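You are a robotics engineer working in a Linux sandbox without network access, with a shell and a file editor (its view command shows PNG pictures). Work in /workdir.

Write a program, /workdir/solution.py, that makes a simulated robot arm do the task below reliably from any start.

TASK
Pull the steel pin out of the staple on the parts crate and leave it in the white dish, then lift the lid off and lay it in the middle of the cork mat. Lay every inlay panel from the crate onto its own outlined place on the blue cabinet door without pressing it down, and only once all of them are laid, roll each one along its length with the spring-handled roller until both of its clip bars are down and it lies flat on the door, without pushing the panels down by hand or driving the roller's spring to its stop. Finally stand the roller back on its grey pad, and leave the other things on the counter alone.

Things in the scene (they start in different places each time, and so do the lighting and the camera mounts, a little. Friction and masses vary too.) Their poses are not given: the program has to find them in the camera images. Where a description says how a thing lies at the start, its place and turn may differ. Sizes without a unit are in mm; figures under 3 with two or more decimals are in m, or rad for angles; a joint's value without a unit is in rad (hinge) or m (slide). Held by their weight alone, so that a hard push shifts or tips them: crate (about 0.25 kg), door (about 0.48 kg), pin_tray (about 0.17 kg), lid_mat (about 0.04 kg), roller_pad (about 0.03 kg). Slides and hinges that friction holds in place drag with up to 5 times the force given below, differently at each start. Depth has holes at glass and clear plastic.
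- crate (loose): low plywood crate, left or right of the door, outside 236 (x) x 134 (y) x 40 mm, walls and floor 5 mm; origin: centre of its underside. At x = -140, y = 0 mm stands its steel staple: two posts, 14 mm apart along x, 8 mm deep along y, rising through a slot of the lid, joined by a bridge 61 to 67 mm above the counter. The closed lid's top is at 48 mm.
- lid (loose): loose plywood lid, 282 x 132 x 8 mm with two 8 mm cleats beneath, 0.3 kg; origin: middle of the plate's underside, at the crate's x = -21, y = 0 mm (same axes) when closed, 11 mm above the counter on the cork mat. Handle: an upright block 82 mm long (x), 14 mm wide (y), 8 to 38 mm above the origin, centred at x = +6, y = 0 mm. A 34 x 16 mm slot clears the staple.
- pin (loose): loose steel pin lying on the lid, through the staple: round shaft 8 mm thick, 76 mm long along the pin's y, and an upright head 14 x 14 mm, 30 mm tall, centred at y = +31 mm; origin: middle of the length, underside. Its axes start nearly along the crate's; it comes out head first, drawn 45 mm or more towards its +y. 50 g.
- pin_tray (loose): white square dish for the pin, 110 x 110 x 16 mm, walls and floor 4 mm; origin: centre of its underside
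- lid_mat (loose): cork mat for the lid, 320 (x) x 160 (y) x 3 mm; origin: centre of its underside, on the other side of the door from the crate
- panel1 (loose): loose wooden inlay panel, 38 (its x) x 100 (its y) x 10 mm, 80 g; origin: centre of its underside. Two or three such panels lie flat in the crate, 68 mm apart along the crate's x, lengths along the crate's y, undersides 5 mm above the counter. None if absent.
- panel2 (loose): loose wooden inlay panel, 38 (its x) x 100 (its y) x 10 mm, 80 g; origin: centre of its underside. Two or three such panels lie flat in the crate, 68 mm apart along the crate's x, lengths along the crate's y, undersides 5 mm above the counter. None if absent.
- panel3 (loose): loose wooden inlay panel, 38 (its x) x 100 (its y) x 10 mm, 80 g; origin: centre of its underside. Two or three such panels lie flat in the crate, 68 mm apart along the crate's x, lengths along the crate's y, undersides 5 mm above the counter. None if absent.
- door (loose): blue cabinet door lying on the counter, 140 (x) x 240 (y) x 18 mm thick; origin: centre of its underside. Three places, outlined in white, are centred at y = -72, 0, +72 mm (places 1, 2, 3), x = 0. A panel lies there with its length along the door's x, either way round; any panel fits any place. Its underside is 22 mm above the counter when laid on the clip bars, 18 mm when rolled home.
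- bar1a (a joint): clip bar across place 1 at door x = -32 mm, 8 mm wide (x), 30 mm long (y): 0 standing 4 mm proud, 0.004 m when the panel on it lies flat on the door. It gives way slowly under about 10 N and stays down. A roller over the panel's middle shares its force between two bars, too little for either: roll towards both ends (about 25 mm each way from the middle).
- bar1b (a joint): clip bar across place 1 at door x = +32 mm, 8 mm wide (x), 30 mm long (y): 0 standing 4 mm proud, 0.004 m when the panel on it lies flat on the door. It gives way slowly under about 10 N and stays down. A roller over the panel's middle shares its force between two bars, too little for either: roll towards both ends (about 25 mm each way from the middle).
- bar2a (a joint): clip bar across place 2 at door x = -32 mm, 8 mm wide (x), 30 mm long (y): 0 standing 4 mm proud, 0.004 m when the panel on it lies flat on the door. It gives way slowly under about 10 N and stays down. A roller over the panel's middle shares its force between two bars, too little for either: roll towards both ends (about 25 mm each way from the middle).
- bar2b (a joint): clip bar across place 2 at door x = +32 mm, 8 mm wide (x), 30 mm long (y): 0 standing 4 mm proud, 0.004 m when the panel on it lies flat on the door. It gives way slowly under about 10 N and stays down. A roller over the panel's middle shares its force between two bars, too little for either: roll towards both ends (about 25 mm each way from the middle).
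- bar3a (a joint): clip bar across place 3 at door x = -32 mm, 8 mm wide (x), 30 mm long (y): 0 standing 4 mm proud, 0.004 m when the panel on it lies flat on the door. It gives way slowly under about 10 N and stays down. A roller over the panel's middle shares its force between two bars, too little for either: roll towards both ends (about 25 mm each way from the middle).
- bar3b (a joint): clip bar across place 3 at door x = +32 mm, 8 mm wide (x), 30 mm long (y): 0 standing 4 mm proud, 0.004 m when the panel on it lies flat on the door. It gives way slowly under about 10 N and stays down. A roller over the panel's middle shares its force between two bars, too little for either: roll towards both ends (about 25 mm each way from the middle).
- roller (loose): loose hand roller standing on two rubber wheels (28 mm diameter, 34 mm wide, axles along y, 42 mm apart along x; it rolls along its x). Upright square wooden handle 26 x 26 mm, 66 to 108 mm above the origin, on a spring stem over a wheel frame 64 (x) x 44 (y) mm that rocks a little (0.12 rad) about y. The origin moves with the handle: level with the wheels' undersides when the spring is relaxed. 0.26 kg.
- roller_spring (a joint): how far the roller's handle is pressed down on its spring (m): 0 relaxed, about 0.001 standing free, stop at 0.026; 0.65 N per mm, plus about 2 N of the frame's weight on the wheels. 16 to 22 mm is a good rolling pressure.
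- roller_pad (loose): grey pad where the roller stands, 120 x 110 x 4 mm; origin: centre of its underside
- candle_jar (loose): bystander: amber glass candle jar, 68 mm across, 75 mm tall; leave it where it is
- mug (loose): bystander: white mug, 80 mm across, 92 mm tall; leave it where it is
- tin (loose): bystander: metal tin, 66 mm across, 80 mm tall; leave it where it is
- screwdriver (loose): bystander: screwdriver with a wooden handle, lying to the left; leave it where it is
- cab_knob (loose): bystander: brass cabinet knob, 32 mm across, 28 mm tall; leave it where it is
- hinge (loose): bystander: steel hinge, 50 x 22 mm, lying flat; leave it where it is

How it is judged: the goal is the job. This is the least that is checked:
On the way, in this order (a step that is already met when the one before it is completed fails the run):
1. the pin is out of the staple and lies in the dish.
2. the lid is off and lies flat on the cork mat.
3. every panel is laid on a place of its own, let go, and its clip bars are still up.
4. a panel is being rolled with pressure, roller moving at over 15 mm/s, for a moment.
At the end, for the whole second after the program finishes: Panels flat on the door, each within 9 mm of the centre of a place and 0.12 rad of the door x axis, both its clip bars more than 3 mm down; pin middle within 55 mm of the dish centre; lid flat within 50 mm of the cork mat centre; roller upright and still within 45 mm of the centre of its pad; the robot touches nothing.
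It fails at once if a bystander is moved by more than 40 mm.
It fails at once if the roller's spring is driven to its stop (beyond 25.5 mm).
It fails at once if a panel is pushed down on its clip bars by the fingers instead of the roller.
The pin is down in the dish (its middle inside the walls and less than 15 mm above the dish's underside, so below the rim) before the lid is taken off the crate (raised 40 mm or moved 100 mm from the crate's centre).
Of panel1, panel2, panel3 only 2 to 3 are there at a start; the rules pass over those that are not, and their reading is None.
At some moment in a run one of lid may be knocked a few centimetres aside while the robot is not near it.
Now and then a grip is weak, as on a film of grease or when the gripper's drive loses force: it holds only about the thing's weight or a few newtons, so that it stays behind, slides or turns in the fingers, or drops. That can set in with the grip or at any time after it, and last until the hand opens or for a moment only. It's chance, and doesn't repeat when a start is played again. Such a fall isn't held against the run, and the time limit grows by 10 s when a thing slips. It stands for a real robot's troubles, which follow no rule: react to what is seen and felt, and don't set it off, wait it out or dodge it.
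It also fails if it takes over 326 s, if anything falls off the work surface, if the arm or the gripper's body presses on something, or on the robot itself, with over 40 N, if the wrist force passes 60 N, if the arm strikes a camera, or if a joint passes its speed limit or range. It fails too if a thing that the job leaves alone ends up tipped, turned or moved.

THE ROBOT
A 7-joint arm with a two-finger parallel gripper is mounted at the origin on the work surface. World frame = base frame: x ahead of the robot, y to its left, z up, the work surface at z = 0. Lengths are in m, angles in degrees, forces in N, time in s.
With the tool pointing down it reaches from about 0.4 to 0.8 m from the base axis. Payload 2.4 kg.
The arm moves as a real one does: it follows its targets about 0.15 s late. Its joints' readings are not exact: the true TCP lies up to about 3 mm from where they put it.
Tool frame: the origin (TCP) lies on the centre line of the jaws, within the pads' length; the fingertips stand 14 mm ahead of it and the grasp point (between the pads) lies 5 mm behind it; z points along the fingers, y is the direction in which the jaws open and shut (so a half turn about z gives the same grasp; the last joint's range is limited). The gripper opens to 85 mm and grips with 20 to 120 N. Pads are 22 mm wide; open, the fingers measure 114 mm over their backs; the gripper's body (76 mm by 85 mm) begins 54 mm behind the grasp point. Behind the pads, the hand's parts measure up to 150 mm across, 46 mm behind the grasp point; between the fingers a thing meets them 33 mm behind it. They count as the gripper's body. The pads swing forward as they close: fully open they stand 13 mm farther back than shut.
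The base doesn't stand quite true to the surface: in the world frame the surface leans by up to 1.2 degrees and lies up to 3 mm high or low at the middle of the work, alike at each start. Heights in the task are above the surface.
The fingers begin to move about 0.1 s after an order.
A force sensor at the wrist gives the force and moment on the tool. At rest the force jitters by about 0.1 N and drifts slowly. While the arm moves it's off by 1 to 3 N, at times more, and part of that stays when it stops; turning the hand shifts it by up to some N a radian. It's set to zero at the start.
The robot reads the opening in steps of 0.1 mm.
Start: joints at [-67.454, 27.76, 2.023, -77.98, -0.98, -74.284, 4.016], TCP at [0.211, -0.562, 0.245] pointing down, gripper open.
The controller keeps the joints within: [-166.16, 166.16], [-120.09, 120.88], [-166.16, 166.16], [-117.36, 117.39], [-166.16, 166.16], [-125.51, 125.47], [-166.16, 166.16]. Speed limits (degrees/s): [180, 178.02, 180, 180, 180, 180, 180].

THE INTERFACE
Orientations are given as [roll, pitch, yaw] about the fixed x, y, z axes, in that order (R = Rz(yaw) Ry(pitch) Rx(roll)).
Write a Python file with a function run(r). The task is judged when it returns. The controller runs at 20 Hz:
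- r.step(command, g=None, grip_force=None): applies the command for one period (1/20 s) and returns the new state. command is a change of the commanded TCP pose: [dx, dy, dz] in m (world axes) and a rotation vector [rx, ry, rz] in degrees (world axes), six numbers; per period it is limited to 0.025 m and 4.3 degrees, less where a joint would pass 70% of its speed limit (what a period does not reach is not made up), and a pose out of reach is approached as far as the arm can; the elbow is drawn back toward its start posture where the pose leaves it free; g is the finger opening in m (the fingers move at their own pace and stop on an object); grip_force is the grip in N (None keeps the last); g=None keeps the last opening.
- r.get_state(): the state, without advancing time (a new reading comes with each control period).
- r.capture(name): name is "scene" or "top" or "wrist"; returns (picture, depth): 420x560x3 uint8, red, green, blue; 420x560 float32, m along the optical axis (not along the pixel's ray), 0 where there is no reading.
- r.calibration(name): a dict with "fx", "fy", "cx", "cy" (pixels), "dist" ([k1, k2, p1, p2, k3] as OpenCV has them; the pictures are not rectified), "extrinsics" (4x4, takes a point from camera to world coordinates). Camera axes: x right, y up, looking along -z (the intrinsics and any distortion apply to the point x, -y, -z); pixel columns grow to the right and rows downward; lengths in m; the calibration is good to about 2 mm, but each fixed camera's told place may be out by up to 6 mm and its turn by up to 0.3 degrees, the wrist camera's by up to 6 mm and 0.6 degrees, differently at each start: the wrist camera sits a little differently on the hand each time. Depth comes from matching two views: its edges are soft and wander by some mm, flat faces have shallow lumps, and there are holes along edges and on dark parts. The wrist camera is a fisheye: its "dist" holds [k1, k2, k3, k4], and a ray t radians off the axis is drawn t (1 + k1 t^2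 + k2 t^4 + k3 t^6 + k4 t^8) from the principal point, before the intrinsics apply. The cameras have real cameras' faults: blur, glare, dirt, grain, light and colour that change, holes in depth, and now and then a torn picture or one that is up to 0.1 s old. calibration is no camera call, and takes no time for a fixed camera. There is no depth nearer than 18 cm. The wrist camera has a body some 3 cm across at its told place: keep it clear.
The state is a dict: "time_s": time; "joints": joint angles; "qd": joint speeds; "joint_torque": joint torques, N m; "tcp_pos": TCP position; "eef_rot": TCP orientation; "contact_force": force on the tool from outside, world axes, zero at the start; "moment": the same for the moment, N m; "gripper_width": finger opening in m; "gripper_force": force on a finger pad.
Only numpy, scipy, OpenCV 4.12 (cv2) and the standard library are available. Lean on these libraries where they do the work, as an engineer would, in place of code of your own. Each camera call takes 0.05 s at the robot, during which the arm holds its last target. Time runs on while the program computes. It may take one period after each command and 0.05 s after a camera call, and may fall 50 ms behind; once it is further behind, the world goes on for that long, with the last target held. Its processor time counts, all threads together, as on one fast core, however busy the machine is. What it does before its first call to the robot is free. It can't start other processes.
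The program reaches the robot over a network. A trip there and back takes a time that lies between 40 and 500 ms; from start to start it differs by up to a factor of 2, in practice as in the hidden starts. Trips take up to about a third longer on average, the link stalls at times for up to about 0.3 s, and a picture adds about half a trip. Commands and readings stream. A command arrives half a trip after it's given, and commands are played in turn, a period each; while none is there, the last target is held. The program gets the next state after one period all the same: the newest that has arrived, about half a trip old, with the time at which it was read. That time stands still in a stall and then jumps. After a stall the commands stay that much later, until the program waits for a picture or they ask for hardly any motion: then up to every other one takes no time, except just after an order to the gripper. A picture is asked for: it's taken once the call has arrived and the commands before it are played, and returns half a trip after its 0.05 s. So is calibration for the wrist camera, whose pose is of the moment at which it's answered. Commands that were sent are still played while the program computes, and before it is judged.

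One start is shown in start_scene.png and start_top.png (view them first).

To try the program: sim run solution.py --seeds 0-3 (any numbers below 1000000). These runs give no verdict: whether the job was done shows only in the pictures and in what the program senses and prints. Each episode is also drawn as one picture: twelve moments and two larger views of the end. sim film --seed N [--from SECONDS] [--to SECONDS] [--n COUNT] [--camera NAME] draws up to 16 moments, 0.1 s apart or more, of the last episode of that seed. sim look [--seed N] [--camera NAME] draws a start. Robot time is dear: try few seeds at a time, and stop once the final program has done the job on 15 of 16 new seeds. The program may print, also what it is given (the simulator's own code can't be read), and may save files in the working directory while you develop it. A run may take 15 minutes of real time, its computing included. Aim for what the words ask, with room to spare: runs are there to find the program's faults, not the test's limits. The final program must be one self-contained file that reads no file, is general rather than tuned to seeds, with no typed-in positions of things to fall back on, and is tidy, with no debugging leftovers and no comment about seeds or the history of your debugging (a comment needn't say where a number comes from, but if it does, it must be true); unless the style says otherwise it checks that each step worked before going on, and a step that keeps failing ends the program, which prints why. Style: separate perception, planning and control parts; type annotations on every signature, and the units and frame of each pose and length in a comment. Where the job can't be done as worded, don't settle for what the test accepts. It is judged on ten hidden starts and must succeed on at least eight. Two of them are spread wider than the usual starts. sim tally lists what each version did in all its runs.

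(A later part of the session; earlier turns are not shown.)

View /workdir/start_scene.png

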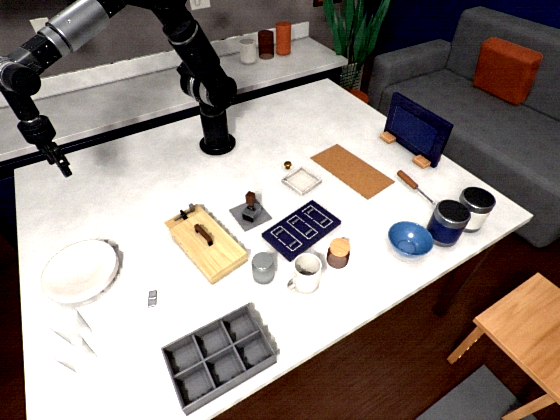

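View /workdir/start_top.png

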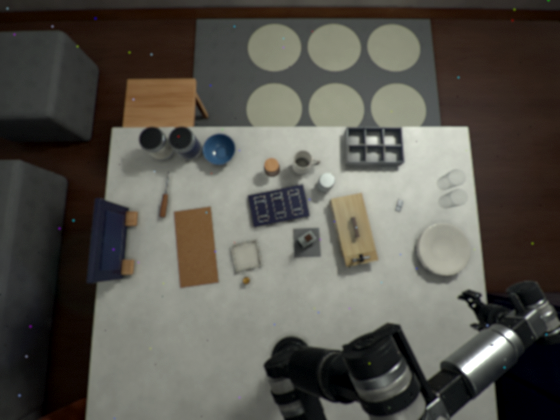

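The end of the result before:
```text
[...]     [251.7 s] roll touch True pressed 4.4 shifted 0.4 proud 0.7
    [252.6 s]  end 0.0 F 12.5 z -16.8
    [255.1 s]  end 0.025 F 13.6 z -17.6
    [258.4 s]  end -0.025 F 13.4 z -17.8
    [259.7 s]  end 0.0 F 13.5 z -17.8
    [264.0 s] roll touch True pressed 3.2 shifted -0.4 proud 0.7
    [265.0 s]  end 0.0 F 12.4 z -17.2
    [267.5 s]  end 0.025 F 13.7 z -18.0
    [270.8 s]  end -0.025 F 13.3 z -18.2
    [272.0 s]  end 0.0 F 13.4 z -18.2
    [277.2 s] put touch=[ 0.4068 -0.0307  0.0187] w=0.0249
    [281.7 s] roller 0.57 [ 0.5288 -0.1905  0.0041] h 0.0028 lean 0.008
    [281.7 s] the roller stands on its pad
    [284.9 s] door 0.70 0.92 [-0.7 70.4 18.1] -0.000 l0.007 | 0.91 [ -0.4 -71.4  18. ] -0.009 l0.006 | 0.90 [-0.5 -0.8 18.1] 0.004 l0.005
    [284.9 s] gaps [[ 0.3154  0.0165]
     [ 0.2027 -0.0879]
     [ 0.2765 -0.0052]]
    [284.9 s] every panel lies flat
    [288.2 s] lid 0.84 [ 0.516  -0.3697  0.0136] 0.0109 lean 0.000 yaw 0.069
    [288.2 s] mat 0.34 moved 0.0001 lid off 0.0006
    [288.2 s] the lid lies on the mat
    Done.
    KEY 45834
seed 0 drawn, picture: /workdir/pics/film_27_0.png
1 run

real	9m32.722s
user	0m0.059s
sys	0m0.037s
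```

View /workdir/pics/film_27_0.png

```bash
cd /workdir; python3 -c "import matplotlib" ; cat > tl.py <<'E'
from dl import *
R=pickle.load(open(f'data/run_{sys.argv[1]}.pkl','rb'));a,b=map(float,sys.argv[2:4]);k=int(sys.argv[4]) if len(sys.argv)>4 else 1
for s,c,g in R['log'][::k]:
    if a<=s['time_s']<=b:print('%.2f'%s['time_s'],(s['tcp_pos']*1000).round(1),s['contact_force'].round(1),'w%.1f'%(s['gripper_width']*1000),'gf%.0f'%s['gripper_force'],(np.array(c[:3])*1000).round(2),'qd%.1f'%np.abs(s['qd']).max(),g if g is not None else '')
E
python3 tl.py 45834 179.5 189 2; echo;  python3 tl.py 45834 105 118 2
```

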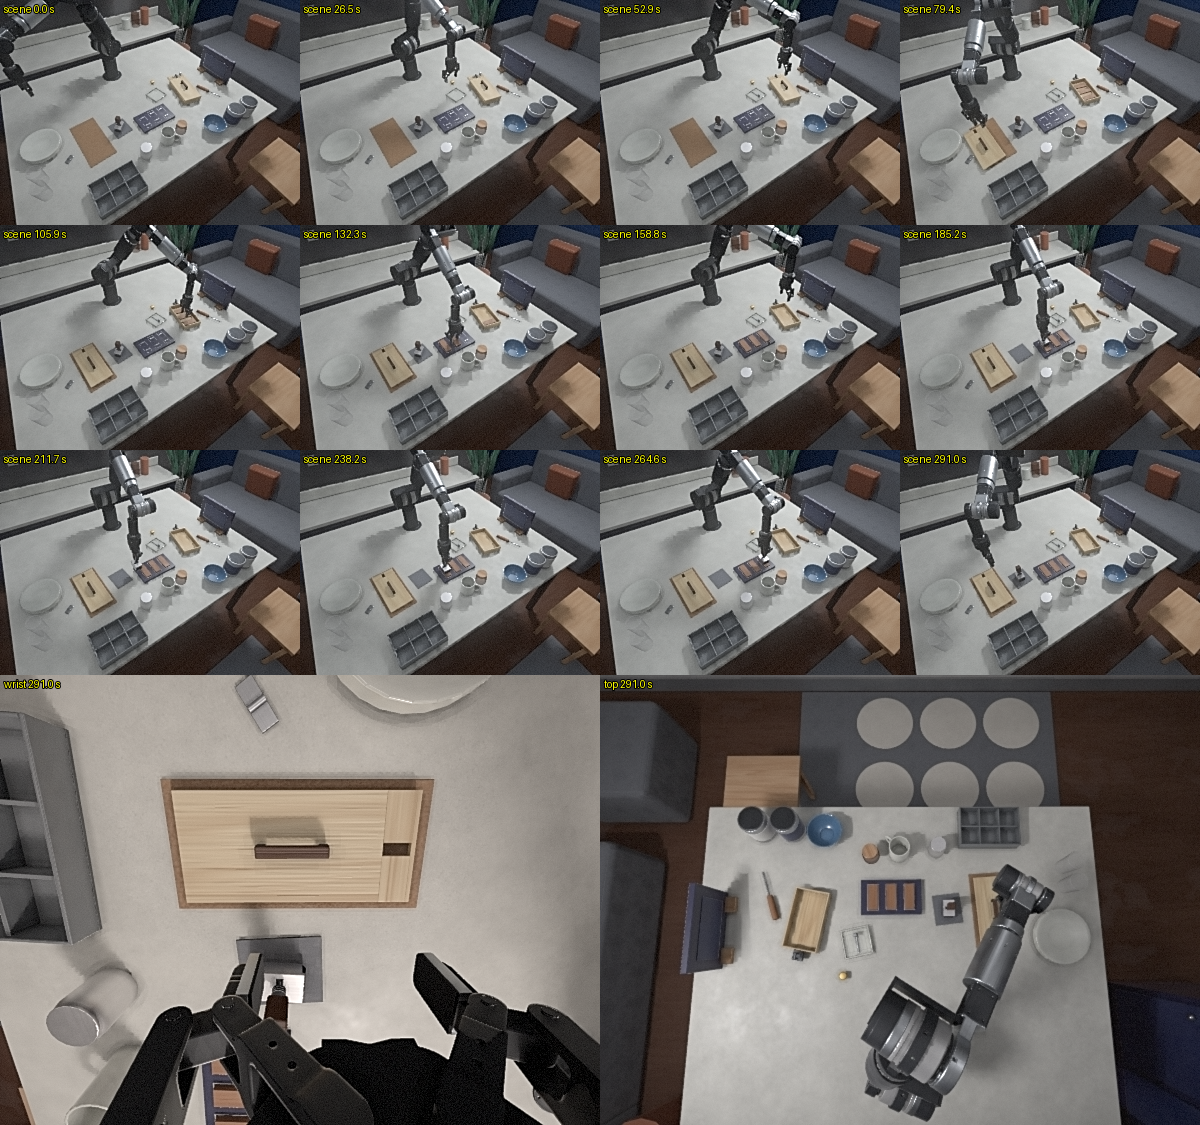

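```text
179.57 [579.7 -36.6 136.9] [-2.5 -6.2 -2.6] w24.9 gf98 [-0.01 -0.01 -0.91] qd2.3 
179.68 [580.  -36.6 135.2] [-2.8 -6.6 -2.7] w24.9 gf98 [-0.01 -0.01 -0.91] qd2.2 
179.78 [580.3 -36.6 133.6] [-2.2 -6.5 -2.3] w24.9 gf98 [-0.01 -0.01 -0.91] qd2.4 
179.87 [580.1 -36.6 132. ] [-2.4 -6.6 -2.4] w24.9 gf98 [-0.01 -0.01 -0.91] qd2.2 
179.97 [579.6 -36.6 129.7] [-2.7 -6.5 -2.7] w24.9 gf98 [-0.01 -0.01 -0.91] qd2.2 
180.08 [579.5 -36.6 127.7] [-2.9 -6.6 -2.6] w24.9 gf98 [-0.01 -0.01 -0.91] qd2.1 
180.18 [579.4 -36.6 125.9] [-2.9 -6.4 -2.6] w24.9 gf98 [-0.01 -0.01 -0.91] qd2.3 
180.28 [579.3 -36.7 124.2] [-2.6 -6.3 -2.7] w24.9 gf98 [-0.01 -0.01 -0.91] qd2.2 
180.38 [579.2 -36.7 122.2] [-2.8 -6.3 -2.4] w24.9 gf98 [-0.01 -0.01 -0.91] qd2.0 
180.47 [579.2 -36.7 120.5] [-2.5 -6.5 -2.4] w24.9 gf98 [-0.01 -0.01 -0.91] qd2.2 
180.57 [579.2 -36.7 118.7] [-2.5 -6.7 -1.6] w24.9 gf98 [-0.01 -0.01 -0.91] qd2.7 
180.68 [579.2 -36.7 117.2] [-3.6 -6.5  0.5] w24.9 gf98 [-0.01 -0.01 -0.91] qd2.1 
180.78 [579.2 -36.8 115.3] [-3.5 -6.3  1.7] w24.9 gf98 [-0.01 -0.01 -0.91] qd2.2 
180.88 [579.3 -36.8 113.6] [-3.4 -6.4  2.9] w24.9 gf99 [0.09 0.01 1.95] qd2.2 
181.14 [579.  -36.8 111.3] [-1.9 -6.4  3.9] w24.9 gf99 [0. 0. 0.] qd2.4 
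181.24 [578.7 -36.7 113. ] [-2.2 -6.5  3. ] w24.9 gf99 [0. 0. 0.] qd2.1 
181.34 [578.7 -36.7 114.1] [-2.8 -6.5  2.2] w24.9 gf99 [0. 0. 0.] qd0.9 
181.44 [578.8 -36.8 114.5] [-3.1 -6.3  1.9] w24.9 gf99 [0. 0. 0.] qd1.1 
181.53 [578.8 -36.8 114.8] [-3.4 -6.4  1.8] w24.9 gf99 [0. 0. 0.] qd1.2 
181.64 [578.8 -36.8 115. ] [-3.6 -6.4  1.6] w24.9 gf99 [0. 0. 0.] qd1.0 
181.74 [578.9 -36.8 115.3] [-3.8 -6.5  1.3] w24.9 gf99 [0. 0. 0.] qd1.0 
181.83 [579.1 -36.7 115.5] [-3.7 -6.4  1.3] w24.9 gf99 [0. 0. 0.] qd0.9 
181.93 [579.2 -36.7 115.7] [-3.7 -6.3  1.3] w24.9 gf99 [0. 0. 0.] qd0.8 
182.03 [579.3 -36.7 115.9] [-3.7 -6.4  1.1] w24.9 gf99 [-0.03 -0.01 -1.42] qd0.9 
182.14 [579.3 -36.8 115.6] [-3.4 -6.2  1.7] w24.9 gf99 [-0.03 -0.01 -1.42] qd1.4 
182.22 [579.7 -36.8 114.1] [-3.9 -6.3  2.3] w24.9 gf99 [-0.03 -0.01 -1.42] qd3.2 
182.34 [580.4 -36.8 111.1] [-3.  -6.7  4.4] w24.9 gf99 [-0.03 -0.01 -1.42] qd3.5 
182.44 [580.3 -36.8 108.1] [-2.2 -6.2  6.4] w24.9 gf99 [-0.03 -0.01 -1.42] qd3.5 
182.53 [580.3 -36.9 105.6] [-2.2 -6.4  8.1] w24.9 gf99 [-0.03 -0.01 -1.42] qd3.2 
182.64 [580.3 -36.9 102.9] [-2.9 -6.   9.9] w24.9 gf99 [0. 0. 0.] qd3.1 
182.73 [580.3 -36.9 100.5] [-3.2 -5.4 11. ] w24.9 gf100 [0. 0. 0.] qd2.6 
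182.83 [580.3 -36.9  99.1] [-3.4 -5.3 11.8] w24.9 gf100 [0. 0. 0.] qd0.8 
182.94 [580.3 -36.9  98.8] [-3.5 -5.5 12. ] w24.9 gf100 [0. 0. 0.] qd0.7 
183.04 [580.3 -36.9  98.7] [-3.3 -5.4 12.4] w24.9 gf100 [-1.47 -0.    0.02] qd0.7 
183.14 [580.3 -36.9  98.7] [-3.2 -5.4 12.2] w24.9 gf100 [-1.47 -0.    0.02] qd0.8 
183.24 [579.7 -36.9  98.1] [-0.5 -5.4 12.4] w24.9 gf100 [-1.47 -0.    0.02] qd3.4 
183.34 [577.1 -36.9  97.8] [-0.9 -5.7 12.7] w24.9 gf100 [-1.47 -0.    0.02] qd4.9 
183.39 [575.6 -36.9  97.9] [-1.2 -5.9 12.6] w24.9 gf100 [-1.47 -0.    0.02] qd5.0 
183.54 [571.3 -36.8  98. ] [-1.1 -5.4 12.7] w24.9 gf100 [-1.47 -0.    0.02] qd4.4 
183.64 [568.9 -36.8  98.1] [-1.1 -5.2 12.5] w24.9 gf100 [-1.47 -0.    0.02] qd4.3 
183.74 [566.1 -36.8  98.1] [-1.1 -5.1 12.8] w24.9 gf100 [-1.47 -0.    0.02] qd4.9 
183.82 [563.7 -36.8  98.1] [-0.6 -5.5 13. ] w24.9 gf100 [-1.47 -0.    0.02] qd4.9 
183.94 [560.2 -36.7  98.1] [-1.3 -5.4 12.4] w24.9 gf100 [0. 0. 0.] qd5.0 
184.04 [557.3 -36.7  98.1] [-1.9 -5.3 11.8] w24.9 gf100 [0. 0. 0.] qd3.2 
184.14 [556.1 -36.7  98.1] [-2.  -5.2 11.7] w24.9 gf100 [0. 0. 0.] qd0.6 
184.24 [555.9 -36.7  98. ] [-2.1 -5.3 11.5] w24.9 gf100 [0. 0. 0.] qd0.5 
184.34 [555.8 -36.7  98.1] [-2.2 -5.1 11.4] w24.9 gf100 [0. 0. 0.] qd0.5 
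184.43 [555.7 -36.7  98.1] [-2.  -5.2 11.2] w24.9 gf100 [0. 0. 0.] qd0.4 
184.54 [555.6 -36.7  98.1] [-2.1 -5.2 11.2] w24.9 gf100 [0. 0. 0.] qd0.5 
184.64 [555.6 -36.7  98.1] [-2.1 -5.1 11.3] w24.9 gf100 [0. 0. 0.] qd0.5 
184.74 [555.5 -36.7  98.2] [-2.  -5.2 11.2] w24.9 gf100 [ 1.47  0.   -0.02] qd0.4 
184.84 [555.5 -36.7  98.2] [-2.5 -5.2 11.3] w24.9 gf100 [ 1.47  0.   -0.02] qd0.6 
184.94 [556.2 -36.7  98. ] [-4.8 -5.3 11.7] w24.9 gf100 [ 1.47  0.   -0.02] qd3.9 
185.04 [558.9 -36.7  98. ] [-4.3 -5.1 11.7] w24.9 gf100 [ 1.47  0.   -0.02] qd5.2 
185.13 [561.5 -36.7  98. ] [-4.1 -5.3 11.7] w24.9 gf100 [ 1.47  0.   -0.02] qd5.3 
185.24 [564.6 -36.8  98. ] [-4.5 -5.4 11.6] w24.9 gf100 [ 1.47  0.   -0.02] qd5.1 
185.34 [567.5 -36.8  97.9] [-4.3 -5.6 11.6] w24.9 gf100 [ 1.47  0.   -0.02] qd5.3 
185.43 [570.2 -36.8  97.9] [-4.7 -6.  11.9] w24.9 gf100 [ 1.47  0.   -0.02] qd5.3 
185.54 [573.4 -36.8  97.9] [-4.6 -5.7 11.9] w24.9 gf100 [ 1.47  0.   -0.02] qd5.3 
185.63 [576.1 -36.8  97.9] [-4.6 -6.2 12.3] w24.9 gf100 [ 1.47  0.   -0.02] qd5.2 
185.74 [579.3 -36.9  97.9] [-4.9 -6.3 12. ] w24.9 gf100 [ 1.47  0.   -0.02] qd5.3 
185.84 [582.3 -36.9  97.8] [-4.6 -6.1 12. ] w24.9 gf100 [ 1.47  0.   -0.02] qd5.5 
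185.94 [585.2 -36.9  97.8] [-4.  -6.1 11.7] w24.9 gf100 [ 1.47  0.   -0.02] qd5.3 
186.04 [588.2 -36.9  97.8] [-4.6 -6.1 12.3] w24.9 gf100 [ 1.47  0.   -0.02] qd5.4 
186.12 [590.7 -37.   97.8] [-4.1 -6.1 11.9] w24.9 gf100 [ 1.47  0.   -0.02] qd5.4 
186.24 [594.1 -37.   97.7] [-4.1 -6.5 11.4] w24.9 gf100 [ 1.47  0.   -0.02] qd5.5 
186.32 [596.6 -37.   97.7] [-3.8 -6.5 11.8] w24.9 gf100 [ 1.47  0.   -0.02] qd5.5 
186.43 [599.8 -37.   97.6] [-3.5 -6.9 11.1] w24.9 gf100 [0. 0. 0.] qd5.6 
186.54 [602.9 -37.   97.5] [-3.8 -6.6 10.8] w24.9 gf100 [0. 0. 0.] qd3.6 
186.64 [604.  -37.   97.4] [-3.3 -7.  10.5] w24.9 gf100 [0. 0. 0.] qd0.6 
186.74 [604.1 -37.   97.4] [-3.3 -6.7 10.6] w24.9 gf100 [0. 0. 0.] qd0.2 
186.83 [604.2 -37.   97.5] [-3.3 -6.6 10.6] w24.9 gf100 [0. 0. 0.] qd0.1 
186.83 [604.2 -37.   97.5] [-3.3 -6.6 10.6] w24.9 gf100 [0. 0. 0.] qd0.1 
186.83 [604.2 -37.   97.5] [-3.3 -6.6 10.6] w24.9 gf100 [0. 0. 0.] qd0.1 
187.13 [604.2 -37.   97.5] [-3.3 -6.7 10.6] w24.9 gf100 [0. 0. 0.] qd0.2 
187.24 [604.2 -37.   97.5] [-3.4 -6.6 10.5] w24.9 gf100 [-1.47 -0.    0.02] qd0.1 
187.32 [604.2 -37.   97.5] [-3.3 -6.5 10.6] w24.9 gf100 [-1.47 -0.    0.02] qd0.2 
187.43 [604.  -37.   97.3] [-0.6 -6.7 10.8] w24.9 gf100 [-1.47 -0.    0.02] qd3.2 
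187.53 [602.  -37.   97.2] [-0.8 -6.6 10.6] w24.9 gf100 [-1.47 -0.    0.02] qd5.2 
187.64 [598.9 -37.   97.2] [-0.8 -6.1 11.2] w24.9 gf100 [-1.47 -0.    0.02] qd5.4 
187.74 [596.  -37.   97.3] [-0.6 -5.8 10.9] w24.9 gf100 [-1.47 -0.    0.02] qd5.3 
187.84 [593.1 -37.   97.4] [-0.7 -5.7 10.7] w24.9 gf100 [-1.47 -0.    0.02] qd5.3 
187.93 [590.6 -37.   97.4] [-1.1 -6.2 10.7] w24.9 gf100 [-1.47 -0.    0.02] qd5.2 
188.04 [587.2 -37.   97.5] [-1.2 -5.6 10.9] w24.9 gf100 [0. 0. 0.] qd5.5 
188.14 [584.3 -36.9  97.5] [-0.9 -5.8 10.3] w24.9 gf100 [0. 0. 0.] qd5.4 
188.23 [582.  -36.9  97.6] [-1.7 -5.5 10.7] w24.9 gf100 [0. 0. 0.] qd2.7 
188.34 [581.1 -36.9  97.7] [-1.4 -5.7 10.7] w24.9 gf100 [0. 0. 0.] qd0.4 
188.44 [581.  -36.9  97.6] [-1.1 -5.8 10.6] w24.9 gf100 [0.03 0.01 1.81] qd0.2 
188.54 [581.  -36.9  97.6] [-1.2 -5.9 10.4] w24.9 gf100 [0.05 0.03 3.62] qd0.4 
188.63 [580.4 -36.9  99. ] [-0.9 -5.6  8.9] w24.9 gf100 [0.05 0.03 3.62] qd5.4 
188.74 [579.3 -36.8 104.4] [-1.8 -5.7  5.7] w24.9 gf99 [0.03 0.01 1.81] qd7.9 
188.84 [579.1 -36.8 110.8] [-1.8 -5.9  1.7] w24.9 gf99 [0.   0.   2.89] qd7.9 
188.93 [578.7 -36.7 115.7] [-1.9 -6.9 -1.9] w24.9 gf98 [0.   0.   4.34] qd6.1 

105.04 [488.7 363.6  91.7] [-3.1 -6.1  1.4] w51.9 gf0 [ 0.    0.   -8.87] qd14.0 
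105.14 [488.5 363.2  76.7] [-3.3 -6.3  1. ] w51.9 gf0 [ 0.   0.  -7.1] qd17.8 
105.23 [487.9 362.8  60.3] [-2.9 -6.2  0.2] w51.9 gf0 [ 0.    0.   -3.55] qd17.8 
105.41 [487.  362.3  36.3] [-3.2 -6.3 -0.4] w51.9 gf0 [0. 0. 0.] qd8.1 
105.51 [487.  362.5  31.7] [-3.1 -6.2 -0.4] w51.9 gf0 [0. 0. 0.] qd2.7 
105.61 [486.9 362.8  31.1] [-3.  -6.2  0.2] w51.9 gf0 [0. 0. 0.] qd2.9 
105.70 [486.6 362.6  31. ] [-3.  -6.2  0.1] w51.9 gf0 [0. 0. 0.] qd3.1 
105.81 [486.9 362.8  31.1] [-3.  -6.2  0.1] w51.9 gf0 [0. 0. 0.] qd3.1 
105.91 [487.1 363.   31.1] [-2.9 -6.   0.1] w51.9 gf0 [0. 0. 0.] qd2.9 
106.01 [487.2 363.1  31. ] [-3.  -6.   0.1] w51.9 gf0 [0. 0. 0.] qd2.9 
106.11 [487.2 363.1  30.9] [-3. -6.  0.] w51.9 gf0 [0. 0. 0.] qd2.7 
106.20 [487.2 363.1  30.9] [-3.1 -6.   0.2] w51.9 gf0 [0. 0. 0.] qd2.7 
106.31 [487.2 363.1  30.8] [-3.  -6.   0.1] w51.9 gf0 [0. 0. 0.] qd2.4 
106.40 [487.3 363.2  30.8] [-3.  -6.   0.2] w51.9 gf0 [0. 0. 0.] qd2.4 
106.51 [487.3 363.2  30.8] [-3.  -6.   0.2] w51.9 gf0 [0. 0. 0.] qd2.4 
106.61 [487.3 363.2  30.8] [-3.1 -6.   0.2] w51.9 gf0 [-0.02 -0.01 -0.72] qd2.2 
106.71 [487.3 363.1  30.6] [-3.  -6.   0.5] w51.9 gf0 [-0.02 -0.01 -0.72] qd2.2 
106.80 [487.3 363.1  29.6] [-3.  -6.1 -0.1] w51.9 gf0 [-0.02 -0.01 -0.72] qd2.2 
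106.89 [487.2 363.1  28.3] [-3.2 -6.   0.4] w51.9 gf0 [-0.02 -0.01 -0.72] qd2.0 
107.00 [487.1 363.   26.7] [-3.3 -6.3  0.3] w51.9 gf0 [-0.02 -0.01 -0.72] qd1.9 
107.09 [487.1 363.   25.5] [-3.  -6.4  0.1] w51.9 gf0 [-0.02 -0.01 -0.72] qd2.1 
107.21 [487.1 363.   23.8] [-2.8 -6.2  0. ] w51.9 gf0 [-0.02 -0.01 -0.72] qd1.8 
107.31 [487.  363.   22.4] [-2.9 -6.3  0.1] w51.9 gf0 [-0.02 -0.01 -0.72] qd1.9 
107.41 [487.  363.   20.9] [-3.  -6.3  0.1] w51.9 gf0 [-0.02 -0.01 -0.72] qd1.7 
107.60 [486.9 362.9  18.3] [-3.3 -6.3  0.4] w51.9 gf0 [0. 0. 0.] qd1.0 
107.70 [486.8 362.9  17.9] [-3.3 -6.1  0.3] w51.9 gf0 [0. 0. 0.] qd1.1 
107.80 [486.9 363.   17.9] [-3.4 -6.1  0.4] w51.9 gf0 [0. 0. 0.] qd1.4 
107.88 [487.  363.   17.9] [-3.2 -6.3  0.3] w51.9 gf0 [0. 0. 0.] qd1.4 
108.00 [487.  363.   17.9] [-3.3 -6.2  0.3] w51.9 gf0 [0. 0. 0.] qd1.4 
108.10 [487.  363.   17.9] [-3.3 -6.3  0.3] w51.9 gf0 [0. 0. 0.] qd1.3 
108.20 [487.  363.   17.9] [-3.2 -6.2  0.4] w51.9 gf0 [0. 0. 0.] qd1.2 
108.30 [487.  363.   17.9] [-3.3 -6.2  0.3] w51.9 gf0 [0. 0. 0.] qd1.4 
108.40 [487.  363.   17.9] [-3.3 -6.1  0.3] w51.9 gf0 [0. 0. 0.] qd1.2 
108.48 [487.  363.   17.9] [-3.4 -6.2  0.4] w51.9 gf0 [0. 0. 0.] qd1.1 
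108.67 [487.  363.   17.9] [-3.3 -6.2  0.3] w51.9 gf0 [0. 0. 0.] qd1.1 
108.77 [487.1 363.   17.9] [-3.3 -6.3  0.3] w38.8 gf0 [0. 0. 0.] qd0.8 
108.86 [487.3 363.2  18.1] [-3.2 -6.3  1.1] w36.7 gf40 [0. 0. 0.] qd0.8 
108.97 [487.2 363.1  18.1] [-2.6 -5.8  2.1] w36.7 gf41 [0. 0. 0.] qd0.8 
109.06 [487.2 363.1  18.1] [-2.7 -5.9  2.8] w36.7 gf41 [0. 0. 0.] qd0.9 
109.17 [487.2 363.1  18.1] [-2.8 -5.8  3.5] w36.7 gf41 [0. 0. 2.] qd0.8 
109.27 [487.2 363.1  18.1] [-2.6 -5.8  1.4] w36.7 gf40 [0. 0. 6.] qd1.0 
109.36 [485.9 362.3  18.9] [-3.  -6.1 -1.5] w36.7 gf40 [0. 0. 8.] qd6.9 
109.47 [485.4 361.8  28.1] [-3.1 -6.6 -1.5] w36.7 gf40 [0. 0. 6.] qd13.1 
109.57 [486.5 362.6  44. ] [-3.5 -6.7 -0.6] w36.7 gf40 [0. 0. 2.] qd14.7 
109.66 [487.6 363.4  57.4] [-2.7 -6.3  0.5] w36.7 gf40 [ 0.92 -4.05  0.02] qd10.4 
109.77 [487.9 363.   65.2] [-3.5 -6.2 -0.2] w36.7 gf40 [ 1.84 -8.1   0.04] qd2.9 
109.87 [488.6 358.1  66.5] [-3.8 -5.3 -0.7] w36.7 gf40 [  2.75 -12.15   0.05] qd7.2 
109.96 [490.5 345.2  65.7] [-2.9 -4.8 -0.5] w36.7 gf40 [  2.75 -12.15   0.05] qd12.3 
110.06 [495.4 323.6  65.5] [-3.5 -4.8 -1.2] w36.7 gf40 [  2.75 -12.15   0.05] qd15.4 
110.17 [501.9 296.9  66. ] [-3.5 -5.4 -1.6] w36.7 gf40 [  2.75 -12.15   0.05] qd16.6 
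110.26 [507.3 274.5  66.4] [-3.9 -4.8 -0.4] w36.7 gf40 [  2.76 -12.14   0.05] qd16.6 
110.35 [512.4 252.5  66.5] [-3.1 -5.6 -0.2] w36.7 gf40 [  2.76 -12.14   0.05] qd16.4 
110.47 [518.7 224.4  66.5] [-4.4 -4.6 -1. ] w36.7 gf40 [  2.76 -12.14   0.05] qd16.3 
110.57 [524.2 200.3  66.6] [-3.8 -4.7  0. ] w36.7 gf40 [  2.76 -12.14   0.05] qd16.3 
110.67 [529.7 176.1  66.7] [-4.1 -3.9 -0.8] w36.7 gf40 [  2.76 -12.14   0.05] qd17.1 
110.77 [535.4 152.   67.5] [-4.4 -5.2 -0.4] w36.7 gf40 [  2.76 -12.14   0.05] qd17.9 
110.86 [540.  129.6  67.8] [-4.3 -2.8 -0.2] w36.7 gf40 [  2.76 -12.14   0.05] qd18.6 
110.97 [545.6 103.2  67.5] [-3.7 -2.3 -0.7] w36.7 gf40 [  2.76 -12.14   0.05] qd19.5 
111.05 [550.2  83.   67.6] [-4.9 -1.3 -0.6] w36.7 gf40 [  2.76 -12.14   0.05] qd20.0 
111.15 [555.7  58.7  67.7] [-5.1 -2.4 -1.9] w36.7 gf40 [  2.76 -12.14   0.05] qd20.7 
111.27 [562.1  30.4  67.9] [-4.2 -2.3 -0.6] w36.7 gf40 [  2.3  -10.12   0.05] qd21.2 
111.37 [567.6   6.2  68. ] [-4.8 -1.7 -0.4] w36.7 gf40 [ 1.38 -6.07  0.03] qd21.0 
111.46 [572.  -13.9  68. ] [-4.2 -1.9 -0.9] w36.7 gf40 [ 0.46 -2.02  0.01] qd18.0 
111.56 [575.3 -29.5  68. ] [-4.3 -2.  -0.7] w36.7 gf40 [ 0.   0.  -3.5] qd11.9 
111.66 [577.  -37.3  67.6] [-4.  -2.3 -0. ] w36.7 gf40 [ 0.   0.  -3.5] qd5.8 
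111.77 [578.3 -38.1  63.9] [-4.2 -1.5 -0.6] w36.7 gf40 [ 0.   0.  -3.5] qd7.1 
111.93 [578.2 -36.8  52.3] [-4.2 -1.8 -0.7] w36.7 gf40 [0. 0. 0.] qd6.6 
112.04 [577.5 -37.   47.4] [-3.6 -1.4 -0.8] w36.7 gf40 [0. 0. 0.] qd2.8 
112.14 [577.7 -37.5  46.3] [-3.6 -1.6 -0.4] w36.7 gf40 [0. 0. 0.] qd3.3 
112.24 [577.6 -37.6  45.7] [-3.7 -1.4 -0.4] w36.7 gf40 [0. 0. 0.] qd3.8 
112.33 [577.7 -37.7  45.9] [-3.8 -1.2 -0.4] w36.7 gf40 [0. 0. 0.] qd3.7 
112.43 [577.9 -37.7  46.3] [-3.7 -1.5 -0.6] w36.7 gf40 [0. 0. 0.] qd3.4 
112.53 [577.9 -37.8  46.5] [-3.7 -1.5 -0.6] w36.7 gf40 [0. 0. 0.] qd3.3 
112.64 [577.9 -37.8  46.6] [-3.8 -1.6 -0.6] w36.7 gf40 [0. 0. 0.] qd3.4 
112.74 [577.9 -37.8  46.6] [-3.7 -1.5 -0.8] w36.7 gf40 [0. 0. 0.] qd3.1 
112.84 [577.9 -37.8  46.6] [-3.8 -1.5 -0.7] w36.7 gf40 [0. 0. 0.] qd3.0 
112.93 [577.9 -37.8  46.6] [-3.7 -1.5 -0.7] w36.7 gf40 [0. 0. 0.] qd3.1 
113.04 [577.9 -37.8  46.6] [-3.8 -1.5 -0.6] w36.7 gf40 [0. 0. 0.] qd2.8 
113.13 [577.9 -37.8  46.6] [-3.7 -1.5 -0.7] w36.7 gf40 [-0.   -0.   -0.21] qd2.7 
113.22 [578.  -37.8  46.6] [-3.7 -1.6 -0.7] w36.7 gf40 [-0.   -0.   -0.21] qd2.6 
113.34 [578.  -37.8  46.2] [-3.8 -1.6 -0.6] w36.7 gf40 [-0.   -0.   -0.21] qd2.6 
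113.44 [577.9 -37.8  45.8] [-3.9 -1.7 -0.7] w36.7 gf40 [-0.   -0.   -0.21] qd2.6 
113.54 [577.9 -37.8  45.4] [-3.8 -1.7 -0.4] w36.7 gf40 [-0.   -0.   -0.21] qd2.7 
113.63 [577.9 -37.8  45. ] [-3.9 -1.6 -0.4] w36.7 gf40 [-0.   -0.   -0.21] qd2.5 
113.73 [577.9 -37.8  44.6] [-3.7 -1.6 -0.5] w36.7 gf40 [-0.   -0.   -0.21] qd2.3 
113.84 [577.9 -37.8  44.2] [-3.7 -1.5 -0.5] w36.7 gf40 [-0.   -0.   -0.21] qd2.0 
113.94 [577.9 -37.8  43.8] [-3.8 -1.8 -0.5] w36.7 gf40 [-0.   -0.   -0.21] qd2.1 
114.04 [577.9 -37.8  43.3] [-3.8 -1.6 -0.6] w36.7 gf40 [-0.   -0.   -0.21] qd1.9 
114.14 [577.9 -37.8  42.9] [-3.8 -1.5 -0.4] w36.7 gf40 [-0.   -0.   -0.21] qd2.0 
114.24 [577.9 -37.8  42.5] [-3.7 -1.7 -0.5] w36.7 gf40 [-0.   -0.   -0.21] qd1.9 
114.34 [577.9 -37.8  42.1] [-3.8 -1.8 -0.4] w36.7 gf40 [-0.   -0.   -0.21] qd1.7 
114.44 [577.9 -37.8  41.7] [-3.8 -1.6 -0.4] w36.7 gf40 [-0.   -0.   -0.21] qd1.7 
114.53 [577.9 -37.8  41.3] [-3.9 -1.7 -0.4] w36.7 gf40 [-0.   -0.   -0.21] qd1.6 
114.64 [577.9 -37.8  40.8] [-3.7 -1.4 -0.5] w36.7 gf40 [-0.   -0.   -0.21] qd1.6 
114.73 [577.9 -37.8  40.5] [-3.7 -1.5 -0.4] w36.7 gf40 [-0.   -0.   -0.21] qd1.6 
114.84 [577.8 -37.8  40. ] [-3.8 -1.6 -0.6] w36.7 gf40 [-0.   -0.   -0.21] qd1.4 
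114.94 [577.8 -37.8  39.6] [-3.8 -1.4 -0.4] w36.7 gf40 [-0.   -0.   -0.21] qd1.4 
115.04 [577.8 -37.8  39.2] [-3.8 -1.6 -0.5] w36.7 gf40 [-0.   -0.   -0.21] qd1.4 
115.14 [577.8 -37.8  38.8] [-4.  -1.4 -0.7] w36.7 gf40 [-0.   -0.   -0.21] qd1.3 
115.22 [577.8 -37.8  38.4] [-3.8 -1.4 -0.6] w36.7 gf40 [-0.   -0.   -0.21] qd1.3 
115.34 [577.9 -37.8  38. ] [-4.  -1.5 -0.5] w36.7 gf40 [-0.   -0.   -0.21] qd1.3 
115.44 [577.9 -37.8  37.6] [-4.  -1.4 -0.5] w36.7 gf40 [-0.   -0.   -0.21] qd1.3 
115.53 [577.9 -37.8  37.3] [-4.  -1.6 -0.5] w36.7 gf40 [-0.   -0.   -0.21] qd1.2 
115.64 [577.9 -37.9  37. ] [-3.7 -1.4 -0.6] w36.7 gf40 [-0.   -0.   -0.21] qd1.2 
115.73 [577.9 -37.9  36.7] [-4.3 -1.5  2.5] w36.7 gf41 [-0.   -0.   -0.21] qd1.1 
115.92 [578.3 -37.9  36.7] [-4.9 -1.1  7. ] w36.7 gf41 [0. 0. 0.] qd1.0 
116.02 [578.3 -37.9  36.7] [-3.7 -1.5  3.3] w36.7 gf41 [0. 0. 0.] qd0.7 
116.11 [578.3 -37.9  36.7] [-3.2 -1.7  2.9] w36.7 gf41 [0. 0. 0.] qd1.0 
116.16 [578.3 -37.9  36.7] [-3.2 -1.8  2.8] w36.7 gf41 [0. 0. 0.] qd0.9 
116.16 [578.3 -37.9  36.7] [-3.2 -1.8  2.8] w36.7 gf41 [0. 0. 0.] qd0.9 
116.41 [578.1 -37.9  36.7] [-3.  -2.   2.7] w36.7 gf41 [0. 0. 0.] qd0.2 
116.51 [578.1 -37.9  36.7] [-3.1 -1.8  2.7] w36.7 gf41 [0. 0. 0.] qd0.3 0.052
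116.94 [577.6 -37.6  36.5] [-3.8 -1.5  0. ] w51.7 gf0 [0. 0. 0.] qd0.3 
117.05 [577.7 -37.8  36.6] [-3.8 -1.4 -0. ] w51.9 gf0 [0. 0. 0.] qd0.5 
117.15 [577.9 -37.8  36.8] [-3.9 -1.5  0.1] w51.9 gf0 [0. 0. 0.] qd0.6 
117.24 [578.1 -37.8  37. ] [-3.8 -1.6  0.1] w51.9 gf0 [0. 0. 0.] qd0.7 
117.35 [578.  -37.8  37. ] [-3.8 -1.6  0.1] w51.9 gf0 [0. 0. 0.] qd0.7 
117.45 [577.9 -37.8  37. ] [-3.8 -1.7  0.1] w51.9 gf0 [0.03 0.01 1.75] qd0.6 
117.55 [577.9 -37.8  37.1] [-3.8 -1.8 -0.1] w51.9 gf0 [0.08 0.04 5.25] qd0.9 
117.65 [577.  -37.8  39.3] [-4.  -1.3 -0.5] w51.9 gf0 [0.1  0.05 7.  ] qd6.3 
117.75 [576.  -37.7  47. ] [-3.9 -1.6 -0.3] w51.9 gf0 [0.05 0.03 3.5 ] qd12.3 
117.85 [577.6 -37.7  59.8] [-3.7 -1.6  0.2] w51.9 gf0 [0. 0. 0.] qd11.2 0.085
117.95 [579.1 -37.6  69.4] [-3.4 -1.4  0.8] w51.9 gf0 [0.   0.   3.95] qd5.8 
Traceback (most recent call last):
  File "<string>", line 1, in <module>
    import matplotlib
ModuleNotFoundError: No module named 'matplotlib'
```

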